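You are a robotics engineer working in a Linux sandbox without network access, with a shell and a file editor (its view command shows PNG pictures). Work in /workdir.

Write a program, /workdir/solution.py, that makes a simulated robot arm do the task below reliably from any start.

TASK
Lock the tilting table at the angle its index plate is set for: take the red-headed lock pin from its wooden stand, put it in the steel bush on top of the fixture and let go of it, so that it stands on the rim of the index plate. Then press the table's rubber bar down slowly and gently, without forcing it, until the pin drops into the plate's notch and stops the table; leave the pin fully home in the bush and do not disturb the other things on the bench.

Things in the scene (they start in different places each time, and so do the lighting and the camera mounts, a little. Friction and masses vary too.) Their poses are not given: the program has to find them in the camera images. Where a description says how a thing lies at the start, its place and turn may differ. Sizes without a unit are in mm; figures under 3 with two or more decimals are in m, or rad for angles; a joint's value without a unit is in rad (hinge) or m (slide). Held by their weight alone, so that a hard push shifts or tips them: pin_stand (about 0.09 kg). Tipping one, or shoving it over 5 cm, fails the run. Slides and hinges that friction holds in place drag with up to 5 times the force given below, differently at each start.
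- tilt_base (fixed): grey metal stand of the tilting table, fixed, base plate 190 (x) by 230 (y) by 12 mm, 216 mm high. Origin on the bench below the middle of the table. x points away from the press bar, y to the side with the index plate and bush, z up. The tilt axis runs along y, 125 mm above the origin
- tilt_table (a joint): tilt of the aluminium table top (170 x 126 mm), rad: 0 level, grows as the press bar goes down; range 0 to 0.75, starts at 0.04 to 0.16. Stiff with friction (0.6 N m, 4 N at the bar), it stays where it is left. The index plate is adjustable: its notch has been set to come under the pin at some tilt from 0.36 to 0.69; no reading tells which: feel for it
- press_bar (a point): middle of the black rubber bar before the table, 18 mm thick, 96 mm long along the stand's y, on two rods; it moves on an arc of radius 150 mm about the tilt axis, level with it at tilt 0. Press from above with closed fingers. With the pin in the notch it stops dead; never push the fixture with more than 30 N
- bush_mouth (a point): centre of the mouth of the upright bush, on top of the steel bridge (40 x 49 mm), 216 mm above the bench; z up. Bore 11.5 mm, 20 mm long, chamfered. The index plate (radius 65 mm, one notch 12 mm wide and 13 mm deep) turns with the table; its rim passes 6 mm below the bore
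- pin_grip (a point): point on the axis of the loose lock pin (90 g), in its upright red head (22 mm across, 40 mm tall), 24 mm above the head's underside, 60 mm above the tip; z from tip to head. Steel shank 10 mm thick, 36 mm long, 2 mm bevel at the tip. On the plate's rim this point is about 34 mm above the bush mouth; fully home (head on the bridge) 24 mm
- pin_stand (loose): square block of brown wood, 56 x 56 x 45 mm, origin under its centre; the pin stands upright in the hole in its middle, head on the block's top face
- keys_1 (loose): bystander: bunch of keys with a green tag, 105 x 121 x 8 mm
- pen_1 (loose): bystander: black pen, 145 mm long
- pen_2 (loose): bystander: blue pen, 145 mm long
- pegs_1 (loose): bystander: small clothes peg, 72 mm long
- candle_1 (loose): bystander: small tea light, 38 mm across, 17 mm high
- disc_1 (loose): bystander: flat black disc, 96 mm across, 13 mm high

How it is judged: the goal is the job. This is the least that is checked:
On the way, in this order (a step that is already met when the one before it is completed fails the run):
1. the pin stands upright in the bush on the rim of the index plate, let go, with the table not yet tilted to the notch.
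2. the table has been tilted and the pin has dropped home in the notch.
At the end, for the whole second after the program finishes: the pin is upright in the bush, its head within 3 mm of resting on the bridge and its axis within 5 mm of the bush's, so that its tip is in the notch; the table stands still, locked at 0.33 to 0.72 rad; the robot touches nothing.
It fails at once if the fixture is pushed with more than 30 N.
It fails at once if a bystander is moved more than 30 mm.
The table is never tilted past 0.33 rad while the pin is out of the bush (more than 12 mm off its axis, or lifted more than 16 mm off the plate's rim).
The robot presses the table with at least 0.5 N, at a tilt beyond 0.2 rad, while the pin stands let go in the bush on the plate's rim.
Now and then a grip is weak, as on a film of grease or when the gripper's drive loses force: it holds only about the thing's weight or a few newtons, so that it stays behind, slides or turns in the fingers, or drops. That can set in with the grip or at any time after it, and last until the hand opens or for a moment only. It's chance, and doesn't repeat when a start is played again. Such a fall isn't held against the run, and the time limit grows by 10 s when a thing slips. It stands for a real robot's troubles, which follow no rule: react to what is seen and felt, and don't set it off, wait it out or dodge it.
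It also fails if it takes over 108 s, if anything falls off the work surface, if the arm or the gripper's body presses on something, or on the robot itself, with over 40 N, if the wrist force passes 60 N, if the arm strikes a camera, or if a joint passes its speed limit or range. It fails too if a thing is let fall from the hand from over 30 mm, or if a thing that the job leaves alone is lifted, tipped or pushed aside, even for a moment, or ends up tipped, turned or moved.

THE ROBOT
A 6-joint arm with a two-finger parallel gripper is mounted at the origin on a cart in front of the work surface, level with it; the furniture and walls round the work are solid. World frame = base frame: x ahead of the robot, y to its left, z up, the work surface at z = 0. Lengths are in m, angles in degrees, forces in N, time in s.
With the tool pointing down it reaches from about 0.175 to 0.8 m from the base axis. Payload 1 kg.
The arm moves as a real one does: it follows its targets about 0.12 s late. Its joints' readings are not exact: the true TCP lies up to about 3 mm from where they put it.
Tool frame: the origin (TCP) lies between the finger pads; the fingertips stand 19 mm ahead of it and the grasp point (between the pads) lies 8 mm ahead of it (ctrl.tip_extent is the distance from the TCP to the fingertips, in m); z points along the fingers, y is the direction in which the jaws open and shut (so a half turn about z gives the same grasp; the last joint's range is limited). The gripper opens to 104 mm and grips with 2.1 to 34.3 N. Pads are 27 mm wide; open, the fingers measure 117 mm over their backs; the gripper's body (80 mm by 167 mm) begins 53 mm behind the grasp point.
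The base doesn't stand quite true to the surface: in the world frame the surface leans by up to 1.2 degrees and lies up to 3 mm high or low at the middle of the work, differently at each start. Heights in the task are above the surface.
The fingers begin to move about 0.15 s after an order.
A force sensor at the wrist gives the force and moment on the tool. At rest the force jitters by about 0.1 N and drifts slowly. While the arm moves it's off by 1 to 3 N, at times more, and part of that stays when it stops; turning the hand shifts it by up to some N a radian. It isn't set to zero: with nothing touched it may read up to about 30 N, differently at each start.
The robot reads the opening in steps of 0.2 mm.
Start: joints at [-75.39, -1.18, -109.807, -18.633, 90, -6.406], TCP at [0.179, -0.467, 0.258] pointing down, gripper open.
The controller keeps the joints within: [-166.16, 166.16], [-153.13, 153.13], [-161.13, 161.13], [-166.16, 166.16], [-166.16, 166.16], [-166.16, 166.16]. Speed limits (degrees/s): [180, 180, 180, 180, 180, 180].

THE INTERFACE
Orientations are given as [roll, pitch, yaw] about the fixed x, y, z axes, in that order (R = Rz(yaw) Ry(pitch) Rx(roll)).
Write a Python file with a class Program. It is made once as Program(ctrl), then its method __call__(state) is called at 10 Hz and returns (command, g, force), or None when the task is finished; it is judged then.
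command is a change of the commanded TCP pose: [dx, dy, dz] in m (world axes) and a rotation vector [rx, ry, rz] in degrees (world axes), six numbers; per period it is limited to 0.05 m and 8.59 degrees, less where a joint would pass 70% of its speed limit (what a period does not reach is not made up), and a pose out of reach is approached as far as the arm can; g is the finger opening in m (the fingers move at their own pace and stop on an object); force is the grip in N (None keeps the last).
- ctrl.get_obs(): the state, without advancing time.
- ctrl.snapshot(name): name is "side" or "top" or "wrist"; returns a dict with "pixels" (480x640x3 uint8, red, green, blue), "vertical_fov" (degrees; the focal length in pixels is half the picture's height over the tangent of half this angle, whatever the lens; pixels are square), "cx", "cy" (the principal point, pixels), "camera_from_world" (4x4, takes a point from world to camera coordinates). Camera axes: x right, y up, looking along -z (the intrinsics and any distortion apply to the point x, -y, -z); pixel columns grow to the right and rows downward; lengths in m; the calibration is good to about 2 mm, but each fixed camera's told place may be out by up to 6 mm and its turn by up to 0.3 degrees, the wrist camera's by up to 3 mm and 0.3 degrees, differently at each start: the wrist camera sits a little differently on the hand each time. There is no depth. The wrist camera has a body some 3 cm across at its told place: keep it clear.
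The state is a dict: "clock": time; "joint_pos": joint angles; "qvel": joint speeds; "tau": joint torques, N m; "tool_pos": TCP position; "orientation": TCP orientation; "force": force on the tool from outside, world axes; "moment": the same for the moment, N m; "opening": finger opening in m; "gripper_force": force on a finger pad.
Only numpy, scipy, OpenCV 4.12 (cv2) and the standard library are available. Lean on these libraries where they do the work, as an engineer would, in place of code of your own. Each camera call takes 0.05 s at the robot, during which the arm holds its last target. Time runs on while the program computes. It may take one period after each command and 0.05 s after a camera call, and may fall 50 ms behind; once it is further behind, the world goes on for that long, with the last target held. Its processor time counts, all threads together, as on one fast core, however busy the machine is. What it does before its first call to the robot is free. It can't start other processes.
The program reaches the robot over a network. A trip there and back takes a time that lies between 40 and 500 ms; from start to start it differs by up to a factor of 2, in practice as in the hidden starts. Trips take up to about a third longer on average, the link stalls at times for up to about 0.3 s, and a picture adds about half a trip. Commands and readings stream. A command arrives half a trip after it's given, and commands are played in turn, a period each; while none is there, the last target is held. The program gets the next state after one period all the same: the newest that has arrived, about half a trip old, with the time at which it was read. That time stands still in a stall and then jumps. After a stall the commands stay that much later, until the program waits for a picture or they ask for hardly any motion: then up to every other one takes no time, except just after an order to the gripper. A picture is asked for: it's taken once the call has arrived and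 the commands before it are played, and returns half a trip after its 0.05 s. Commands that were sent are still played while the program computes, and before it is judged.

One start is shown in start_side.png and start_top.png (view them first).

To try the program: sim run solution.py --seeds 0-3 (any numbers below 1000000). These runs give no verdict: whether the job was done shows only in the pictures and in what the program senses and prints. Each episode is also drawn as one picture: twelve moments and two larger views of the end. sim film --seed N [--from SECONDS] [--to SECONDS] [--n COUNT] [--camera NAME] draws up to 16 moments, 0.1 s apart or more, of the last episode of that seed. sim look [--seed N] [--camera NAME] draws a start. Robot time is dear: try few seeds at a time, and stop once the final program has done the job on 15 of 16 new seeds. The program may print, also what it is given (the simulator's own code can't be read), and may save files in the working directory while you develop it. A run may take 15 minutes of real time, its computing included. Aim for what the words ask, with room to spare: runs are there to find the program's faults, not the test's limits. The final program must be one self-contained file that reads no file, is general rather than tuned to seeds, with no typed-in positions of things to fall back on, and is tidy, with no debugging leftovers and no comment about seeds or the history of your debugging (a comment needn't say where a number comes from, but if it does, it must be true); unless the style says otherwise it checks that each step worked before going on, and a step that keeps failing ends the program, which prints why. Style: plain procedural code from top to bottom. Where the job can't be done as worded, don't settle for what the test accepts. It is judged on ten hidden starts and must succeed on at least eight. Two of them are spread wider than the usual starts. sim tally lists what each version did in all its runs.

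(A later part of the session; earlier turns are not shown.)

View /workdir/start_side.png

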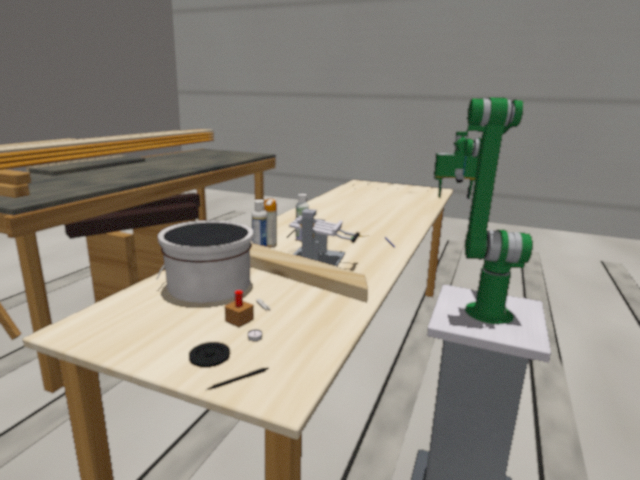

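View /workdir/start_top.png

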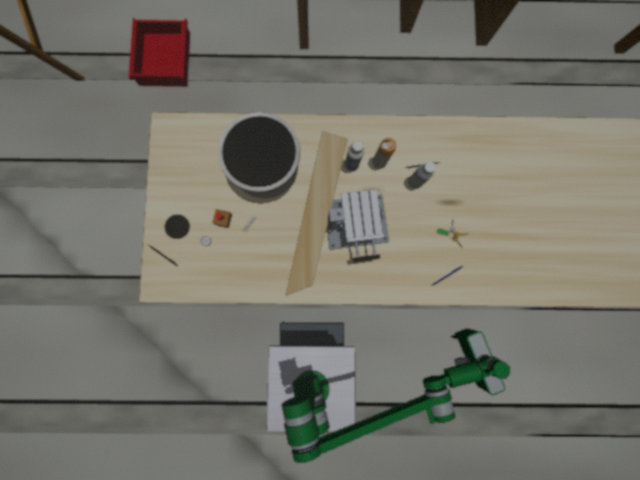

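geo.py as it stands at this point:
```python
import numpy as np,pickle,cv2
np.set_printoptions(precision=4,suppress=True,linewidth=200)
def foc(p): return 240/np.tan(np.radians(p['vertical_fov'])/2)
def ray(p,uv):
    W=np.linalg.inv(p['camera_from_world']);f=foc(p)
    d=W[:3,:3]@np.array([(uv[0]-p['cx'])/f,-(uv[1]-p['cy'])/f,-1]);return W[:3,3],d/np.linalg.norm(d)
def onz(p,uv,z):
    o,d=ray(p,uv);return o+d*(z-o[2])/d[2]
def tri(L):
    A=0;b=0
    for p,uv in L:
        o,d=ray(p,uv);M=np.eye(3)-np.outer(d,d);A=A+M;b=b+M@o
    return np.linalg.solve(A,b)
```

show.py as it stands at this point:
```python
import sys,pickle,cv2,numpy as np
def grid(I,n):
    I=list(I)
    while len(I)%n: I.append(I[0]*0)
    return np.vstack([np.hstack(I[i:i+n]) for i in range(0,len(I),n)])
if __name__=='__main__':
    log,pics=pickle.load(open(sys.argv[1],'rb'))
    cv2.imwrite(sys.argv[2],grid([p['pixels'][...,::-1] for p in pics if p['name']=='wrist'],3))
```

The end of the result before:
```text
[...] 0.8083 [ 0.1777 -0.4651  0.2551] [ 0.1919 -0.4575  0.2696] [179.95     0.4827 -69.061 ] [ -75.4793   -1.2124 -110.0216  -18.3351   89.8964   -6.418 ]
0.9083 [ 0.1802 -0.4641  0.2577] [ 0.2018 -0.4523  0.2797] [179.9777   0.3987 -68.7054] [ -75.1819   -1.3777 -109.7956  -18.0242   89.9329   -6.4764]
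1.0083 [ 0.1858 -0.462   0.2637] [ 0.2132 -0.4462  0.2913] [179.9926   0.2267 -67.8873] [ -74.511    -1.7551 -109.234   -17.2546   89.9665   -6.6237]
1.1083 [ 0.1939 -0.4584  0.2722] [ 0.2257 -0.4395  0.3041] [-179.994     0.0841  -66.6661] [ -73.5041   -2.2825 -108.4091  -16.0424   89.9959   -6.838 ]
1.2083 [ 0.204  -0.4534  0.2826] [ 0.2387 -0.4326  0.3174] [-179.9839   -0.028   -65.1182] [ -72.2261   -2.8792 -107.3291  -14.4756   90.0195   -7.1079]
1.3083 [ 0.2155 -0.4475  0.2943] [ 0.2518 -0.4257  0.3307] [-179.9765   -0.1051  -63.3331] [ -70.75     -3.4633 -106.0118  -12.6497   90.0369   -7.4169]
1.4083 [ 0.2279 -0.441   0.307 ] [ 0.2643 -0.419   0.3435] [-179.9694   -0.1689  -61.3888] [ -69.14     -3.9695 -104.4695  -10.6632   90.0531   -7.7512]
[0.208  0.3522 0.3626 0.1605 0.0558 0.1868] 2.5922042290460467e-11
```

```bash
cd /workdir; cat >> geo.py <<'E'
def rect(p,c,half=0.04,res=0.0002,yaw=0):
    n=int(half/res);a=np.arange(-n,n+1)*res
    U,V=np.meshgrid(a,a);cs,sn=np.cos(yaw),np.sin(yaw)
    X=np.stack([c[0]-V*cs+U*sn,c[1]-V*sn-U*cs,c[2]+0*U,1+0*U],-1)@p['camera_from_world'].T;f=foc(p)
    return cv2.remap(p['pixels'],(p['cx']+f*X[...,0]/-X[...,2]).astype('f4'),(p['cy']-f*X[...,1]/-X[...,2]).astype('f4'),cv2.INTER_CUBIC)
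E
python3 -c "
from geo import *
from show import grid
l,P=pickle.load(open('d/e2_18954.pkl','rb'))
l,Q=pickle.load(open('d/e1_18954.pkl','rb'))
l,R=pickle.load(open('d/e1_8385.pkl','rb'))
print(tri([(P[0],(297,164)),(P[1],(335,289))]),tri([(P[0],(297,164)),(P[1],(335,289)),(P[2],(337,282))]))
I=[rect(p,[0.6804,-0.097,0.216],res=0.00015,yaw=-0.26) for p in P[:3]+[Q[4]]]+[rect(R[4],[0.6813,-0.1691,0.216],res=0.00015,yaw=-0.28)]
cv2.imwrite('a.png',grid([cv2.convertScaleAbs(i[...,::-1],alpha=1.3) for i in I],3))
"
```

View /workdir/a.png

```text
[ 0.6815 -0.0975  0.2167] [ 0.6806 -0.0973  0.213 ]
```

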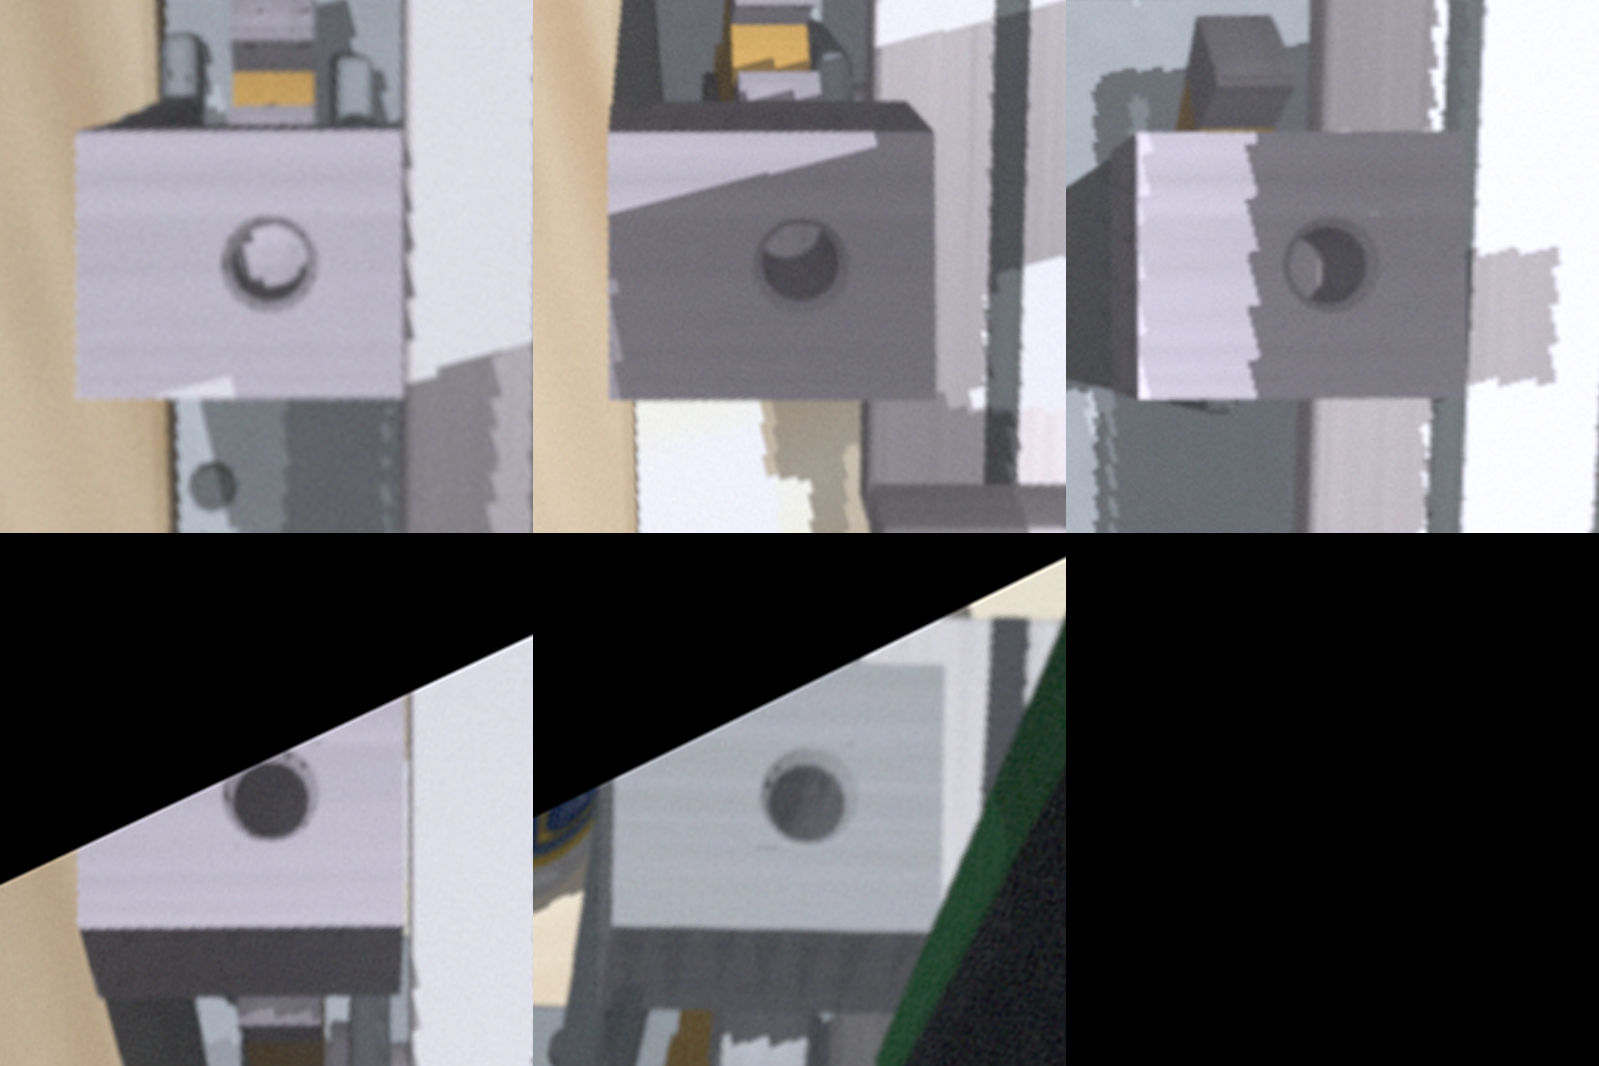

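```bash
cd /workdir; cat > e3.py <<'E'
class Program(Base):
    name='e3'
    def run(s):
        bush=np.array([0.6815,-0.0975,0.216]); pin=np.array([0.5627,0.2803,0.0853]); yaw=-15
        yield from s.move([0.3,-0.4,0.38],down(-50)); yield from s.wait(8); s.p=s.st['tool_pos'].copy(); s.R=s.rot()
        yield from s.move([0.5,-0.1,0.35],down(0))
        yield from s.move(np.r_[pin[:2],0.3],down(0))
        yield from s.move(pin+[0,0,0.05],down(0)); yield from s.wait(8); s.snap('wrist')
        s.g=0.05
        yield from s.move(pin+[0,0,-0.016+0.008],down(0),v=0.08); yield from s.wait(8); s.snap('wrist');print(s.st['force'])
        s.g=0; yield from s.wait(12); s.snap('wrist'); print(s.st['opening'],s.st['gripper_force'],s.st['force'])
        yield from s.move(pin+[0,0,0.06],down(0),v=0.08); yield from s.wait(8); s.snap('wrist');print(s.st['force'])
        yield from s.move(np.r_[pin[:2],0.33],down(0))
        yield from s.move(bush+[-0.02,0,0.11],down(0));yield from s.wait(8); s.snap('wrist')
        yield from s.move(bush+[0,0,0.075],down(0));yield from s.wait(8); s.snap('wrist')
        f0=s.st['force'].copy()
        for i in range(60):
            yield from s.step(s.p-[0,0,0.0007],s.R)
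            f=s.st['force']-f0
            if i%3==0 or np.linalg.norm(f)>1.5: print(s.st['clock'],(s.st['tool_pos']-bush)*1000,s.p[2]-bush[2],f)
            if np.linalg.norm(f)>5: break
        for i in range(6):
            yield from s.wait(1);print(s.st['clock'],(s.st['tool_pos']-bush)*1000,s.p[2]-bush[2],s.st['force']-f0)
        s.snap('wrist')
        if s.p[2]-bush[2]>0.055: return
        s.g=0.06; yield from s.wait(10); s.snap('wrist')
        yield from s.move(bush+[0,0,0.11],down(0));yield from s.wait(6); s.snap('wrist'); s.snap('side')
        Rz=Ro.from_euler('z',yaw,degrees=True); ax=bush+Rz.apply([0,-0.082,-0.091])
        def pose(t,up=0):
            Rt=Rz*Ro.from_euler('y',-t)
            return ax+Rt.apply([-0.15,0,0.028+up]),Rt*down(0),Rt
        s.g=0
        p,R,_=pose(0,0.15);yield from s.move(p,R)
        p,R,_=pose(0);yield from s.move(p,R);yield from s.wait(8); s.snap('wrist');f0=s.st['force'].copy()
        t=0;k=0;F=[]
        while t<0.75:
            t+=0.006 if t<0.3 else 0.002
            p,R,Rt=pose(t);yield from s.step(p,R);f=Rt.inv().apply(s.st['force']-f0);k+=1
            d=Rz.inv().apply(s.st['tool_pos']-ax);F.append(f[2])
            hit=t>0.32 and f[2]>np.median(F[-30:])+4
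            if k%3==0 or hit: print('%.2f %.4f'%(s.st['clock'],t),Rt.inv().apply(s.st['tool_pos']-p)*1000,f)
            if hit or np.linalg.norm(f)>24: break
        for i in range(8):
            yield from s.wait(1);print(s.st['clock'],Rt.inv().apply(s.st['tool_pos']-p)*1000,Rt.inv().apply(s.st['force']-f0))
        s.snap('wrist');s.snap('side')
        p,R,_=pose(t,0.05);yield from s.move(p,R)
        p,R,_=pose(0,0.17);yield from s.move(p,R)
        yield from s.move(bush+[0,0,0.11],down(0));yield from s.wait(6); s.snap('wrist')
E
cat lib.py e3.py > t.py; sim run t.py --seeds 4 ; python3 show.py d/e3_18954.pkl m2.png
```

View /workdir/m2.png

```text
seed 4: ran (63.9 s)
  peaks (forces smoothed over 0.04 s; joint_speed as a share of its limit): {'wrist_N': 12.37, 'joint_speed': 0.53}
  printed:
    [-18.3746  -1.4082  -5.656 ]
    0.02132 29.980202376682428 [-18.3102  -1.551   -5.4796]
    [-18.3451  -1.5236  -6.663 ]
    23.05 [ 1.0738  0.6934 75.0911] 0.0743 [-0.0324  0.0563  0.1209]
    23.35 [ 1.441   0.5965 75.2198] 0.07220000000000007 [-0.046  -0.0804  0.1102]
    23.65 [ 1.3293  0.6237 72.871 ] 0.07010000000000013 [-0.3506 -0.4515 -0.4551]
    23.95 [ 1.1121  0.6654 70.2818] 0.0680000000000002 [-0.2972 -0.5202 -0.0442]
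    24.25 [ 1.0723  0.677  68.1023] 0.06590000000000026 [ 0.0222 -0.4979 -0.0702]
    24.5417 [ 1.0596  0.689  66.0342] 0.06380000000000033 [-0.4578 -0.0323  0.0334]
    24.8417 [ 1.0534  0.6848 63.9398] 0.06170000000000039 [-0.1922 -0.4037  0.0105]
    25.15 [ 1.0502  0.6822 61.7872] 0.05960000000000046 [-0.3364 -0.1475  0.1498]
    25.45 [ 1.0475  0.6924 59.6714] 0.05750000000000052 [-0.7567 -0.1141 -0.1362]
    25.75 [ 1.0462  0.6757 57.5796] 0.05540000000000059 [-0.623  -0.387   0.1535]
    26.05 [ 1.0461  0.6799 55.4699] 0.05330000000000065 [-0.5706  0.0969  0.3057]
    26.3417 [ 1.0447  0.6872 53.4346] 0.05120000000000072 [-0.9855  0.0522 -0.276 ]
    26.65 [ 1.0446  0.6716 51.2815] 0.04910000000000078 [-0.8704 -0.2641  0.2756]
    26.95 [ 1.0406  0.6642 49.2452] 0.04700000000000085 [-1.3472  0.0134  0.5161]
    27.05 [ 1.0364  0.6617 48.53  ] 0.04630000000000087 [-1.4549  0.0029  0.7504]
    27.25 [ 1.0386  0.6595 47.1454] 0.04490000000000091 [-0.9248 -0.038   1.06  ]
    27.4417 [ 1.0308  0.6592 45.7977] 0.043500000000000955 [-1.4542 -0.1582  0.5935]
    27.55 [ 1.0332  0.6666 45.0369] 0.042800000000000976 [-1.304  -0.1926  1.0705]
    27.65 [ 1.0344  0.6637 44.3595] 0.042100000000001 [-1.9402 -0.3648  0.7696]
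    27.7417 [ 1.0297  0.6603 43.7079] 0.04140000000000102 [-1.5561 -0.4272  0.7778]
    27.85 [ 1.0303  0.6582 42.949 ] 0.04070000000000104 [-1.4073 -0.7796  0.9186]
    27.95 [ 1.0764  0.6562 42.3807] 0.04000000000000106 [-2.2387 -0.3814  1.6285]
    28.05 [ 1.1991  0.6431 42.3492] 0.039300000000001084 [-3.7355 -0.0221  2.9233]
    28.15 [ 1.3331  0.6294 42.3216] 0.038600000000001106 [-5.1214  0.6034  4.6442]
    28.25 [ 1.4596  0.6315 42.272 ] 0.038600000000001106 [-6.2767  0.3407  6.4796]
    28.3417 [ 1.581   0.6273 42.2654] 0.038600000000001106 [-7.3573  0.3438  8.2329]
    28.45 [ 1.6965  0.5996 42.2158] 0.038600000000001106 [-7.9902  0.6029  9.1528]
    28.5417 [ 1.7557  0.5958 42.2177] 0.038600000000001106 [-7.8188  0.4382  9.1359]
    28.65 [ 1.7537  0.599  42.2069] 0.038600000000001106 [-7.973   0.3632  9.126 ]
    28.75 [ 1.7516  0.5937 42.2007] 0.038600000000001106 [-7.9753  0.4929  9.1647]
    36.38 0.0180 [1.3931 0.9546 2.6106] [0.0322 0.0578 0.3149]
    36.68 0.0360 [1.3466 0.9488 2.6822] [-0.215   0.2869  0.1099]
    36.98 0.0540 [1.3876 0.9313 2.7711] [0.6765 0.3769 0.059 ]
    37.27 0.0720 [1.4085 0.933  2.8411] [-0.6923  0.0845  0.3182]
    37.58 0.0900 [1.5378 0.9363 3.5968] [ 0.22    0.2995 -0.0384]
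    37.88 0.1080 [1.7591 0.9373 4.4528] [-0.2683 -0.0647  0.0732]
    38.18 0.1260 [2.331  0.9014 5.2383] [-1.6628 -0.2182  4.04  ]
    38.48 0.1440 [2.5877 0.9122 5.6685] [-2.9363  0.4474  6.096 ]
    38.78 0.1620 [2.64   0.8849 5.6807] [-2.9571  0.6274  5.3974]
    39.08 0.1800 [2.6817 0.8754 5.6544] [-2.0461  0.2247  6.81  ]
    39.38 0.1980 [2.7142 0.8499 5.6196] [-2.2677 -0.4593  6.7969]
    39.68 0.2160 [2.7565 0.8501 5.602 ] [-1.8863  0.2795  6.5465]
    39.98 0.2340 [2.8044 0.8301 5.5856] [-1.9241  0.4418  6.331 ]
    40.28 0.2520 [2.8367 0.8231 5.5576] [-1.3662 -0.3365  6.4049]
    40.58 0.2700 [2.8871 0.8102 5.5488] [-1.3769  0.0503  6.0684]
    40.88 0.2880 [2.9094 0.8007 5.516 ] [-1.3847 -0.1126  6.0225]
    41.18 0.3020 [2.7871 0.7987 4.8884] [-1.4841  0.0586  6.2424]
    41.48 0.3080 [2.4308 0.7911 3.1008] [-1.0369 -0.2281  5.8383]
    41.77 0.3140 [2.2883 0.7869 2.506 ] [-0.9673 -0.1687  6.2766]
    42.08 0.3200 [2.3077 0.7954 2.4808] [-1.243   0.0683  6.1717]
    42.38 0.3260 [2.3193 0.7862 2.4712] [-1.2942  0.1559  6.5393]
    42.68 0.3320 [2.3216 0.7829 2.4685] [-0.6273 -0.2824  6.3985]
    42.98 0.3380 [2.3319 0.7911 2.4818] [-0.7944  0.0253  5.8428]
    43.28 0.3440 [2.346  0.7845 2.4553] [-0.9475 -0.3696  5.3071]
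    43.58 0.3500 [2.3333 0.7845 2.4352] [-0.3818  0.0026  6.0149]
    43.88 0.3560 [2.3638 0.7792 2.4766] [-0.8409 -0.1338  5.8236]
    44.18 0.3620 [2.4078 0.7821 2.5684] [-1.1883  0.0997  7.2578]
    44.48 0.3680 [2.4451 0.7795 2.6817] [-2.1353  0.4471  8.2806]
    44.78 0.3740 [2.4888 0.7838 2.8143] [-2.0743  0.2736  9.4634]
    45.08 0.3800 [2.2008 0.7991 2.2529] [-0.4393  0.0991  5.0084]
    45.38 0.3860 [2.1726 0.7952 2.0441] [ 0.144  -0.3982  5.8481]
    45.68 0.3920 [2.1658 0.8008 2.0259] [ 0.1496 -0.2844  6.0056]
    45.98 0.3980 [2.1732 0.7863 2.0192] [-0.1354  0.0212  5.8787]
    46.27 0.4040 [2.178  0.7981 2.0312] [-0.2268 -0.4127  5.7686]
    46.58 0.4100 [2.1773 0.7947 2.0008] [ 0.0559 -0.0793  5.7852]
    46.88 0.4160 [2.1393 0.7967 1.9704] [0.5401 0.2745 5.6447]
    47.18 0.4220 [2.1546 0.7978 1.969 ] [ 0.554  -0.5401  5.7827]
    47.48 0.4280 [2.1665 0.7925 1.9643] [ 0.3318 -0.6108  5.8522]
    47.77 0.4340 [2.1905 0.7957 1.9898] [ 0.6013 -0.3049  5.6894]
    48.08 0.4400 [2.2025 0.7886 1.97  ] [0.8075 0.2725 5.9047]
    48.38 0.4460 [2.2068 0.7917 1.9606] [0.389  0.0289 5.6292]
    48.68 0.4520 [2.2099 0.7967 1.9549] [0.7122 0.125  5.6038]
    48.98 0.4580 [2.2254 0.7896 1.9579] [ 1.4923 -0.1695  5.8561]
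    49.28 0.4640 [2.226  0.7891 1.9488] [0.7338 0.0446 5.7603]
    49.58 0.4700 [2.2337 0.7785 1.9667] [1.4635 0.2557 5.3972]
    49.88 0.4760 [2.2298 0.7898 1.9368] [0.7954 0.0694 6.0147]
    50.18 0.4820 [2.2442 0.7875 1.9396] [ 1.1308 -0.5004  5.7281]
    50.48 0.4880 [2.249  0.7841 1.9589] [0.7937 0.0114 5.2535]
    50.78 0.4940 [2.2521 0.7889 1.9296] [ 0.9306 -0.1926  5.2862]
    51.08 0.5000 [2.2632 0.7846 1.9515] [ 1.4625 -0.2748  5.4197]
    51.38 0.5060 [2.2462 0.796  1.9442] [1.5501 0.4332 5.9549]
    51.68 0.5120 [2.2025 0.7825 1.9609] [1.5257 0.1015 5.634 ]
    51.98 0.5180 [2.1426 0.8005 2.0015] [1.8691 0.2491 5.5057]
    52.28 0.5240 [2.0643 0.8027 2.0616] [ 2.2608 -0.2396  5.7475]
    52.58 0.5300 [1.9789 0.809  2.1522] [ 2.2925 -0.1656  5.6597]
    52.88 0.5360 [1.9829 0.8107 2.1302] [ 2.6012 -0.0772  5.6841]
    53.18 0.5420 [1.3636 0.8556 1.7326] [ 1.6004 -0.1738  5.6101]
    53.48 0.5480 [1.274  0.8827 1.8061] [ 2.3469 -0.1913  5.7115]
    53.78 0.5540 [1.2896 0.8917 1.8124] [1.5748 0.0972 5.3752]
    54.08 0.5600 [1.2927 0.8965 1.816 ] [ 1.5664 -0.3911  5.443 ]
    54.38 0.5660 [1.319  0.8855 1.86  ] [ 1.6079 -0.2383  5.8076]
    54.68 0.5720 [1.3276 0.888  1.8496] [1.542  0.2311 5.8593]
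    54.98 0.5780 [1.345  0.8849 1.8649] [1.7014 0.0222 6.4193]
    55.28 0.5840 [1.3624 0.8894 1.8706] [1.8121 0.0077 5.675 ]
    55.58 0.5900 [1.383  0.898  1.9029] [1.6678 0.0965 5.8899]
    55.88 0.5960 [1.4104 0.8944 1.9545] [ 1.8857 -0.1526  6.563 ]
    56.18 0.6020 [1.4549 0.9023 2.1231] [1.7899 0.0196 7.6169]
    56.48 0.6080 [1.4952 0.9063 2.3509] [ 0.9923 -0.1165  9.0304]
    56.58 0.6100 [1.5116 0.9151 2.435 ] [ 0.8476 -0.3793  9.8686]
    56.6833 [1.4711 0.9146 2.2592] [ 0.3194 -0.6673  9.9968]
    56.7833 [1.4317 0.9206 2.1291] [ 0.1497 -0.2503 10.5481]
    56.8833 [1.3822 0.9306 2.0123] [-0.2407 -0.411  11.3194]
    56.9833 [1.3345 0.9257 1.8634] [-0.477  -0.0064 11.6603]
    57.075 [1.2996 0.9272 1.7205] [-0.5123 -0.1193 12.4563]
    57.175 [1.2904 0.9309 1.6825] [-0.581   0.0645 12.7401]
    57.2833 [1.2902 0.9278 1.6782] [-0.5612  0.0308 12.5318]
    57.3833 [1.2927 0.9313 1.6785] [-0.4201 -0.1417 12.6598]
    tag 18954
seed 4 drawn, picture: /workdir/pics/film_6_4.png
1 run
```

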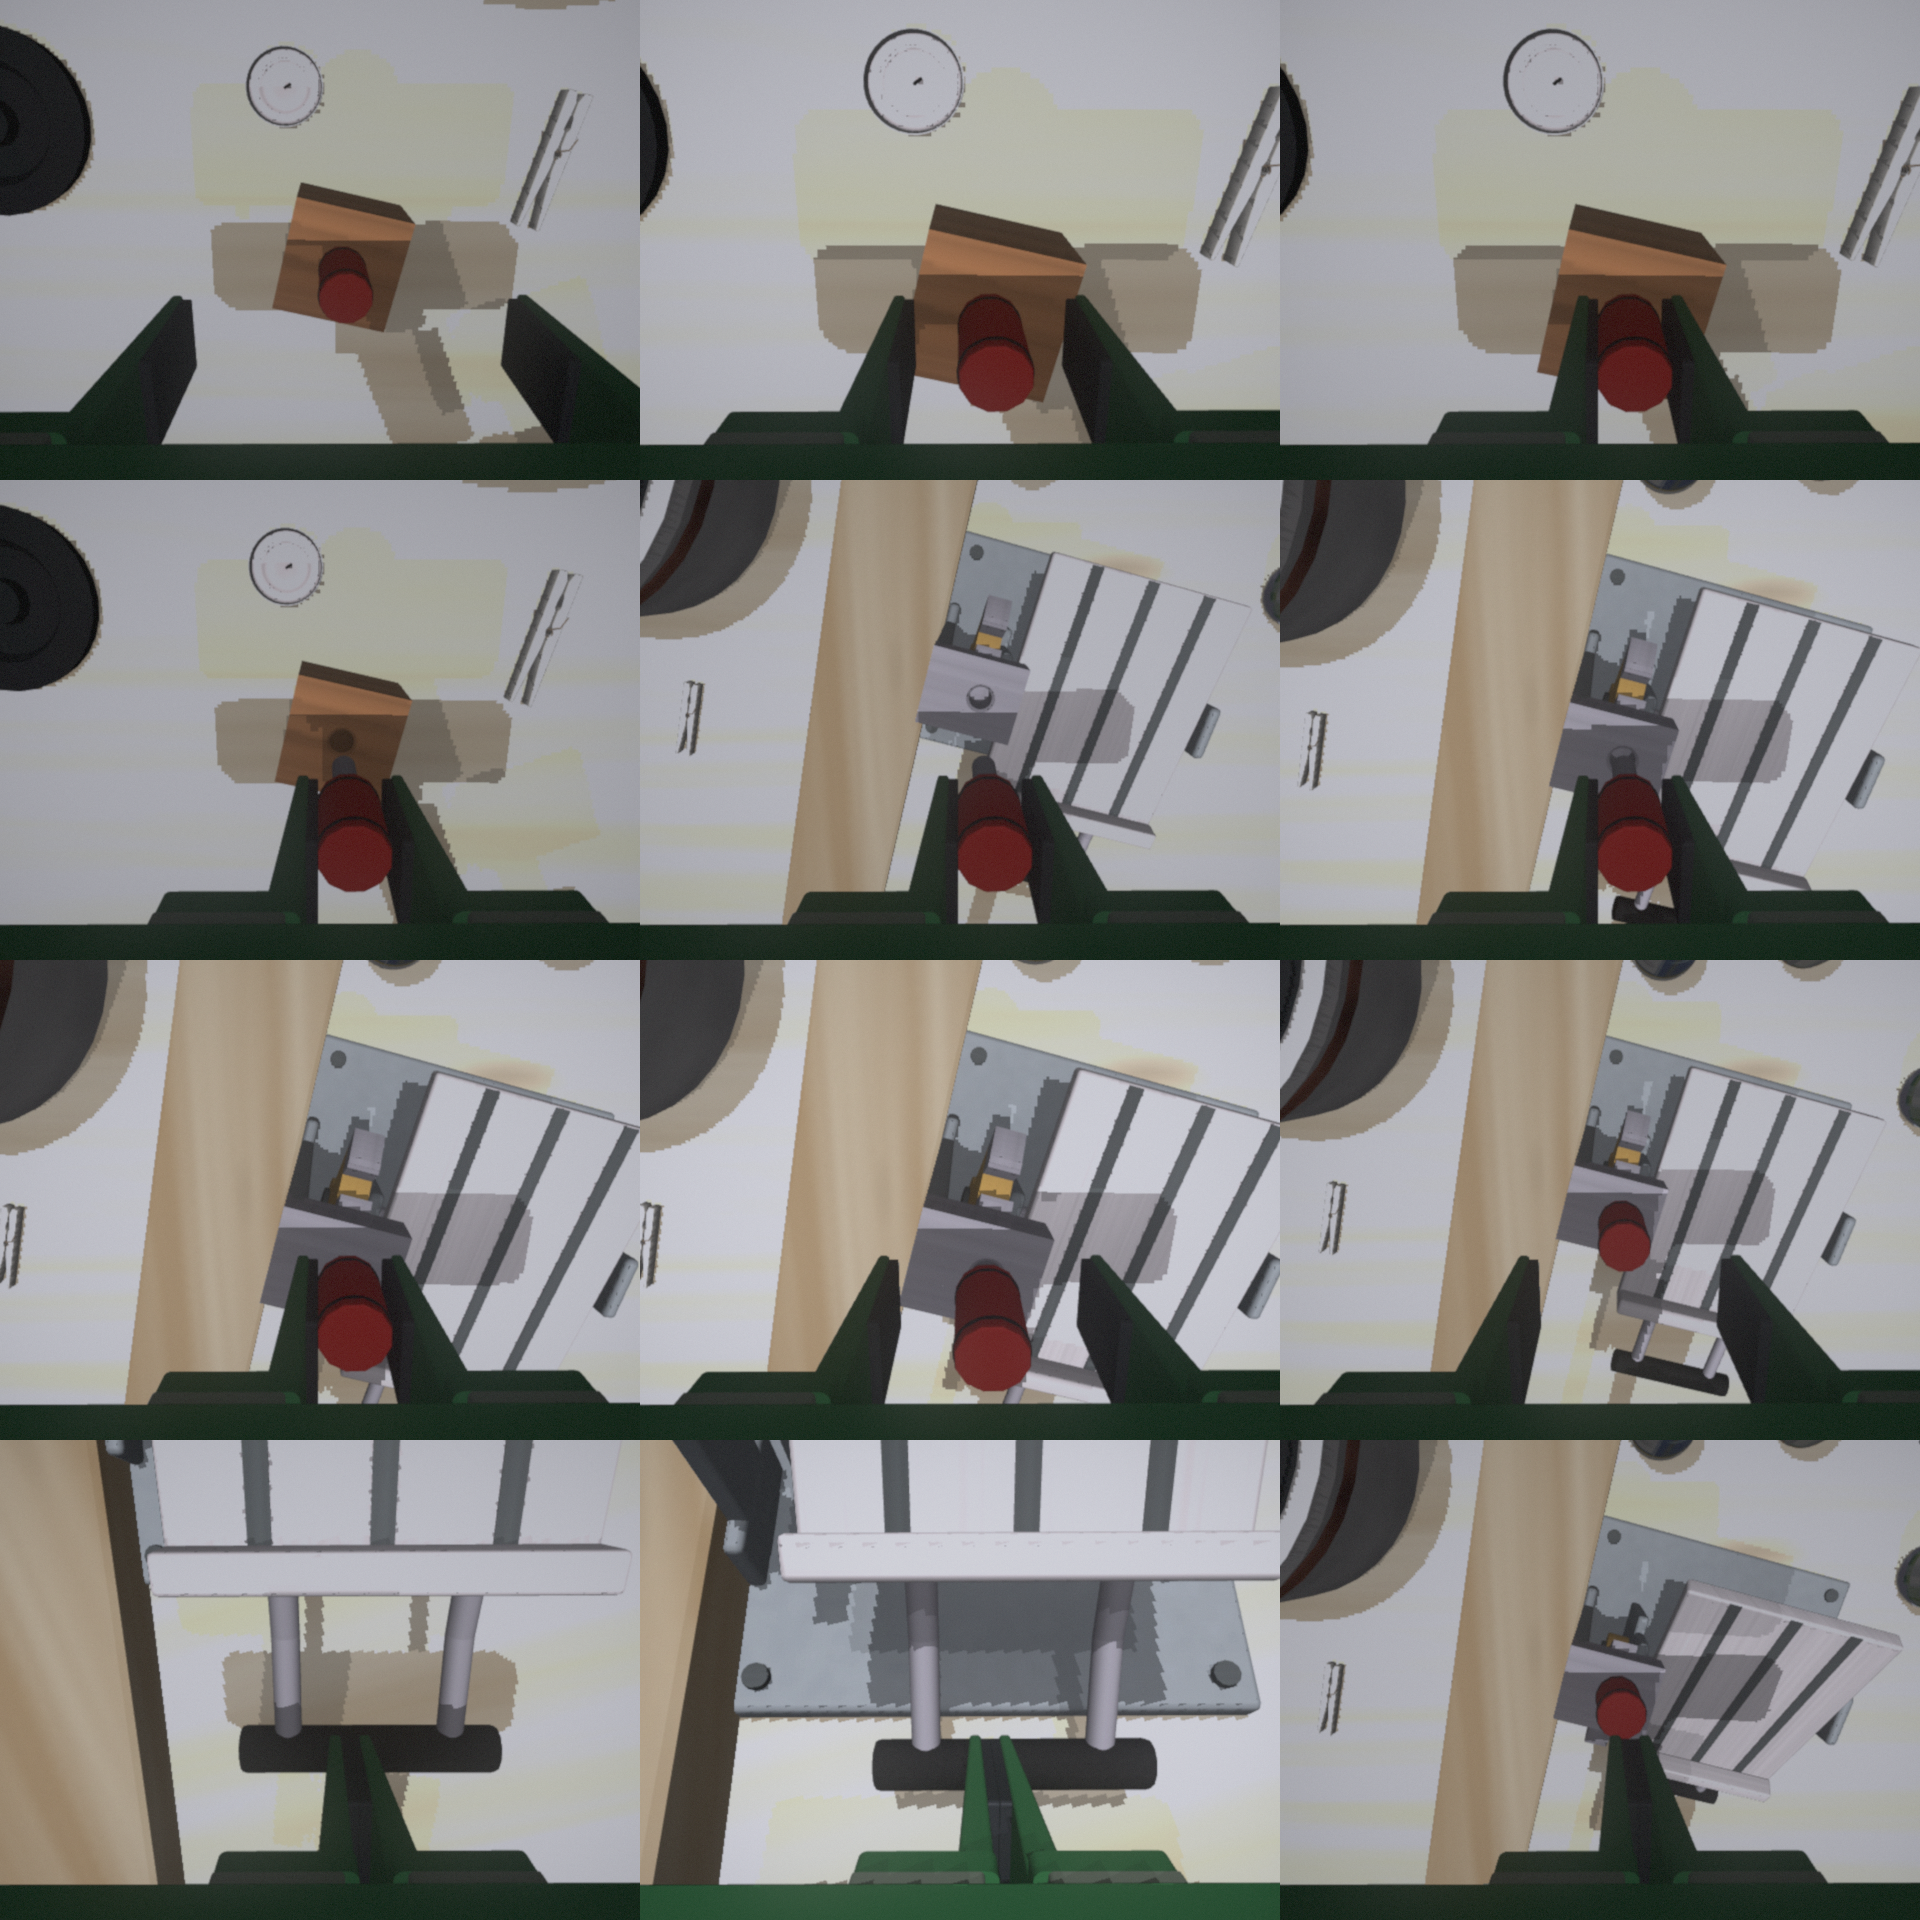

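```bash
cd /workdir; mkdir -p tops; for s in $(seq 6 35); do f=$(sim look --seed $s --camera top | sed 's/picture: //'); cp $f tops/$s.png; done; for s in 0 1 2 3 4 5; do cp pics/look_$((s+1)).png tops/$s.png; done; python3 -c "
import cv2
from show import grid
cv2.imwrite('m.png',grid([cv2.imread(f'tops/{s}.png')[95:315,130:510] for s in range(6,36)],5))"; sim tally
```

View /workdir/m.png

View /workdir/pics/film_6_4.png

```text
version 1, p0.py: 1 runs, on seeds 0; peak wrist force 0 N, highest fall 0 mm, largest shift of a thing to be left alone 0 mm
version 2, t.py: 2 runs, on seeds 0,4; peak wrist force 1 N, highest fall 0 mm, largest shift of a thing to be left alone 0 mm
version 3, t.py: 2 runs, on seeds 0,4; peak wrist force 2 N, highest fall 0 mm, largest shift of a thing to be left alone 0 mm
version 4, t.py: 1 runs, on seeds 4; peak wrist force 12 N, highest fall 1 mm, largest shift of a thing to be left alone 1 mm
The program as it stands hasn't run.
```

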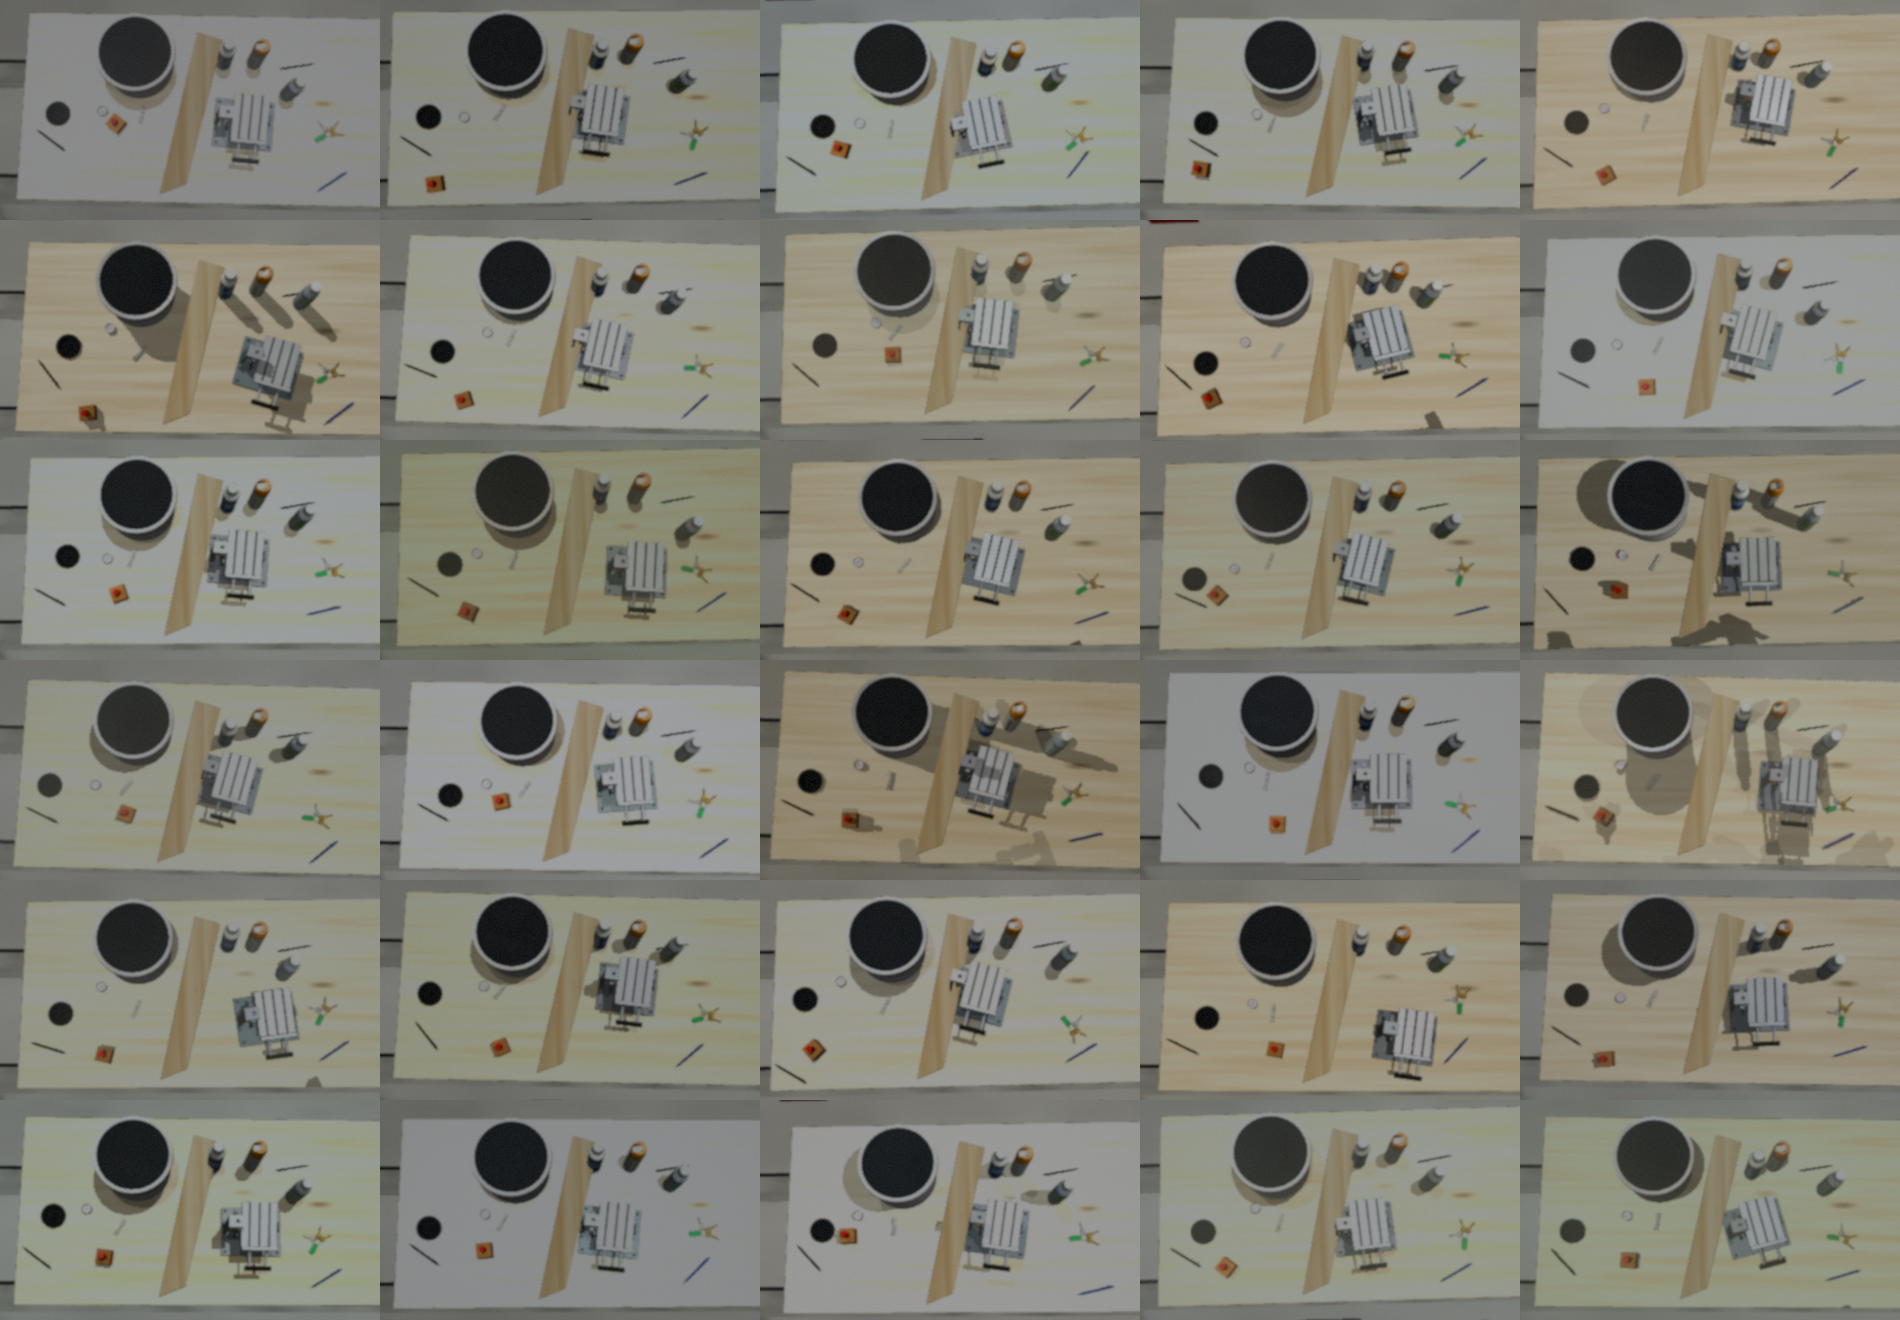

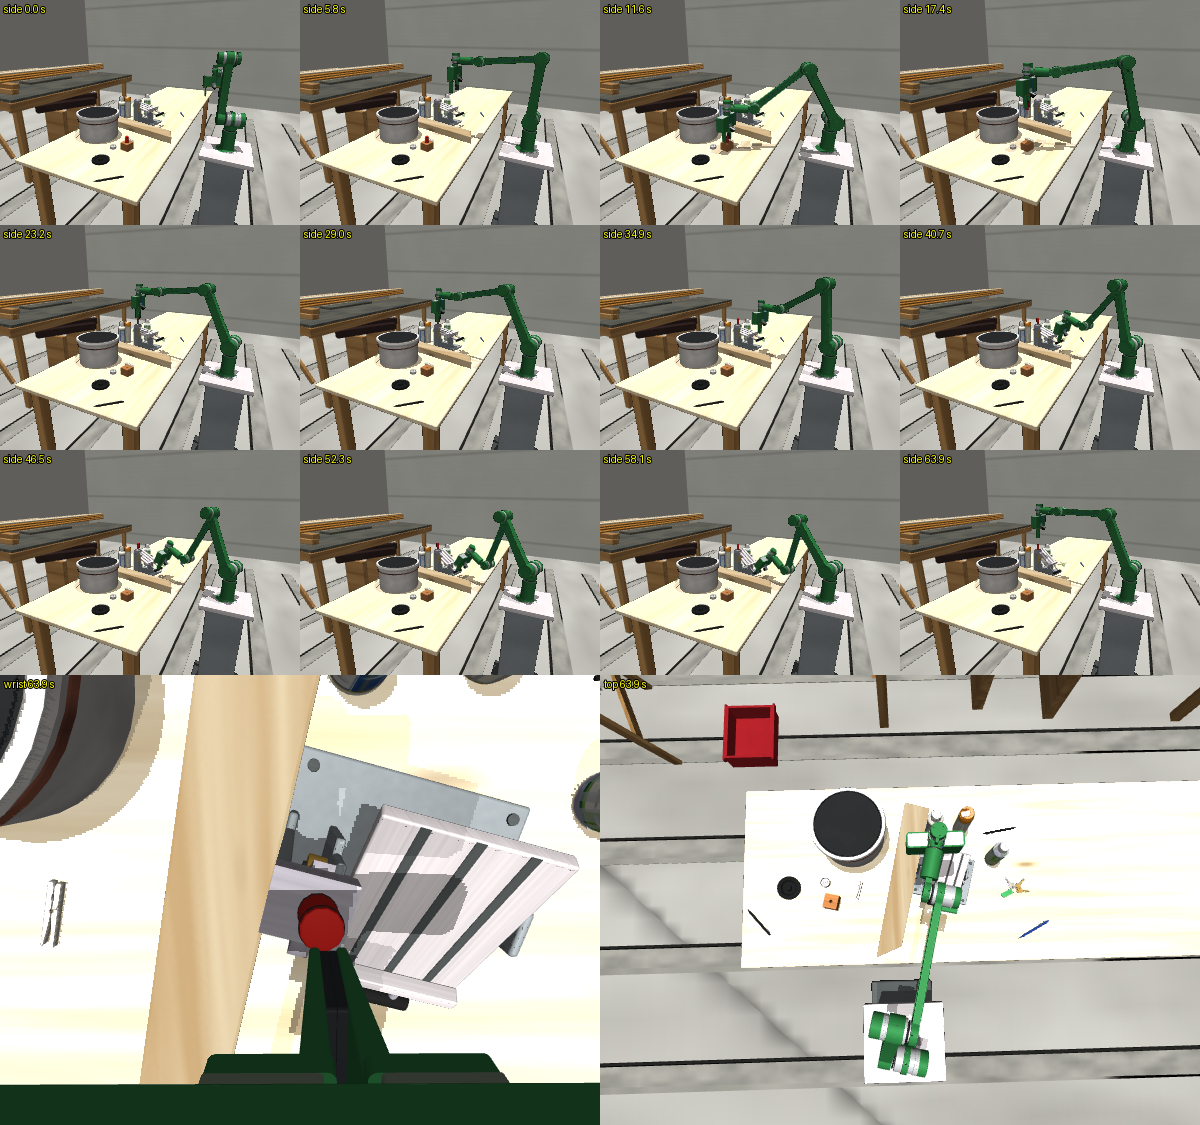

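```bash
cd /workdir; python3 -c "
from geo import *
l,A=pickle.load(open('d/e1_18954.pkl','rb'))
l,B=pickle.load(open('d/e2_18954.pkl','rb'))
l,C=pickle.load(open('d/e3_18954.pkl','rb'));C=[c for c in C if c['name']=='wrist']
l,D=pickle.load(open('d/e1_8385.pkl','rb'))
bush=np.array([0.6815,-0.0975,0.216]);y=np.radians(-15);R=np.array([[np.cos(y),np.sin(y),0],[-np.sin(y),np.cos(y),0],[0,0,1]])
f=lambda p:R@(p-bush)+[0,0,.216]
print('plank',tri([(A[2],(72,328)),(A[3],(70,409))]),tri([(A[2],(153,296)),(A[3],(184,335))]),tri([(D[2],(70,330)),(D[3],(70,411)),(D[4],(110,3))]))
print('bar',f(tri([(A[2],(270,191)),(A[3],(336,250)),(B[0],(357,339)),(C[9],(370,308))])))
print('fence corner',f(tri([(A[3],(266,151)),(C[9],(149,155)),(B[0],(305,272))])), f(tri([(A[3],(465,198)),(C[9],(625,153)),(B[0],(461,311))])))
for k in range(3): print('slot far',f(tri([(B[0],[(405,60),(453,73),(502,87)][k]),(B[1],[(472,126),(537,143),(601,161)][k]),(C[4],[(459,86),(514,102),(570,118)][k])])))
for k in range(3): print('slot near',f(tri([(A[3],[(316,139),(366,153),(418,166)][k]),(C[9],[(259,106),(382,104),(506,103)][k])])))
print('corner',f(tri([(B[0],(364,48)),(C[4],(412,72))])),f(tri([(B[0],(538,94)),(C[4],(612,127))])))
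print('bolt',f(tri([(B[0],(309,56)),(C[4],(336,72)),(C[6],(338,99))])))
I=[rect(p,[0.66,-0.18,0.145],half=0.19,res=0.0005,yaw=y) for p in [B[0],A[0]]]
cv2.imwrite('a.png',np.hstack(I)[...,::-1])
for s,p in pickle.load(open('d/e3_18954.pkl','rb'))[0][-80:-60:4]: print(s['joint_pos'])
"
```

View /workdir/a.png

```text
plank [0.3413 0.0989 0.0548] [ 0.3187  0.0524 -0.1234] [ 0.4585 -0.0242  0.2628]
bar [-0.1498 -0.0897  0.1112]
fence corner [-0.089  -0.0261  0.1474] [-0.0871 -0.1543  0.1479]
slot far [ 0.0801 -0.0535  0.1483]
slot far [ 0.0802 -0.0878  0.1509]
slot far [ 0.0803 -0.124   0.1501]
slot near [-0.0757 -0.0549  0.141 ]
slot near [-0.0753 -0.0874  0.1469]
slot near [-0.0747 -0.1198  0.1493]
corner [ 0.0805 -0.0242  0.1471] [ 0.0819 -0.1487  0.1533]
bolt [0.0769 0.0169 0.0059]
[ -22.1143   34.63   -128.8329 -104.3693   93.7875   -6.2507]
[ -22.1295   35.233  -128.7628 -105.3706   93.8448   -6.233 ]
[ -22.1421   35.8132 -128.688  -106.3296   93.8991   -6.215 ]
[ -22.1553   36.4208 -128.6003 -107.3195   93.9565   -6.1955]
[ -22.1686   37.0197 -128.5028 -108.2817   94.0119   -6.1758]
```

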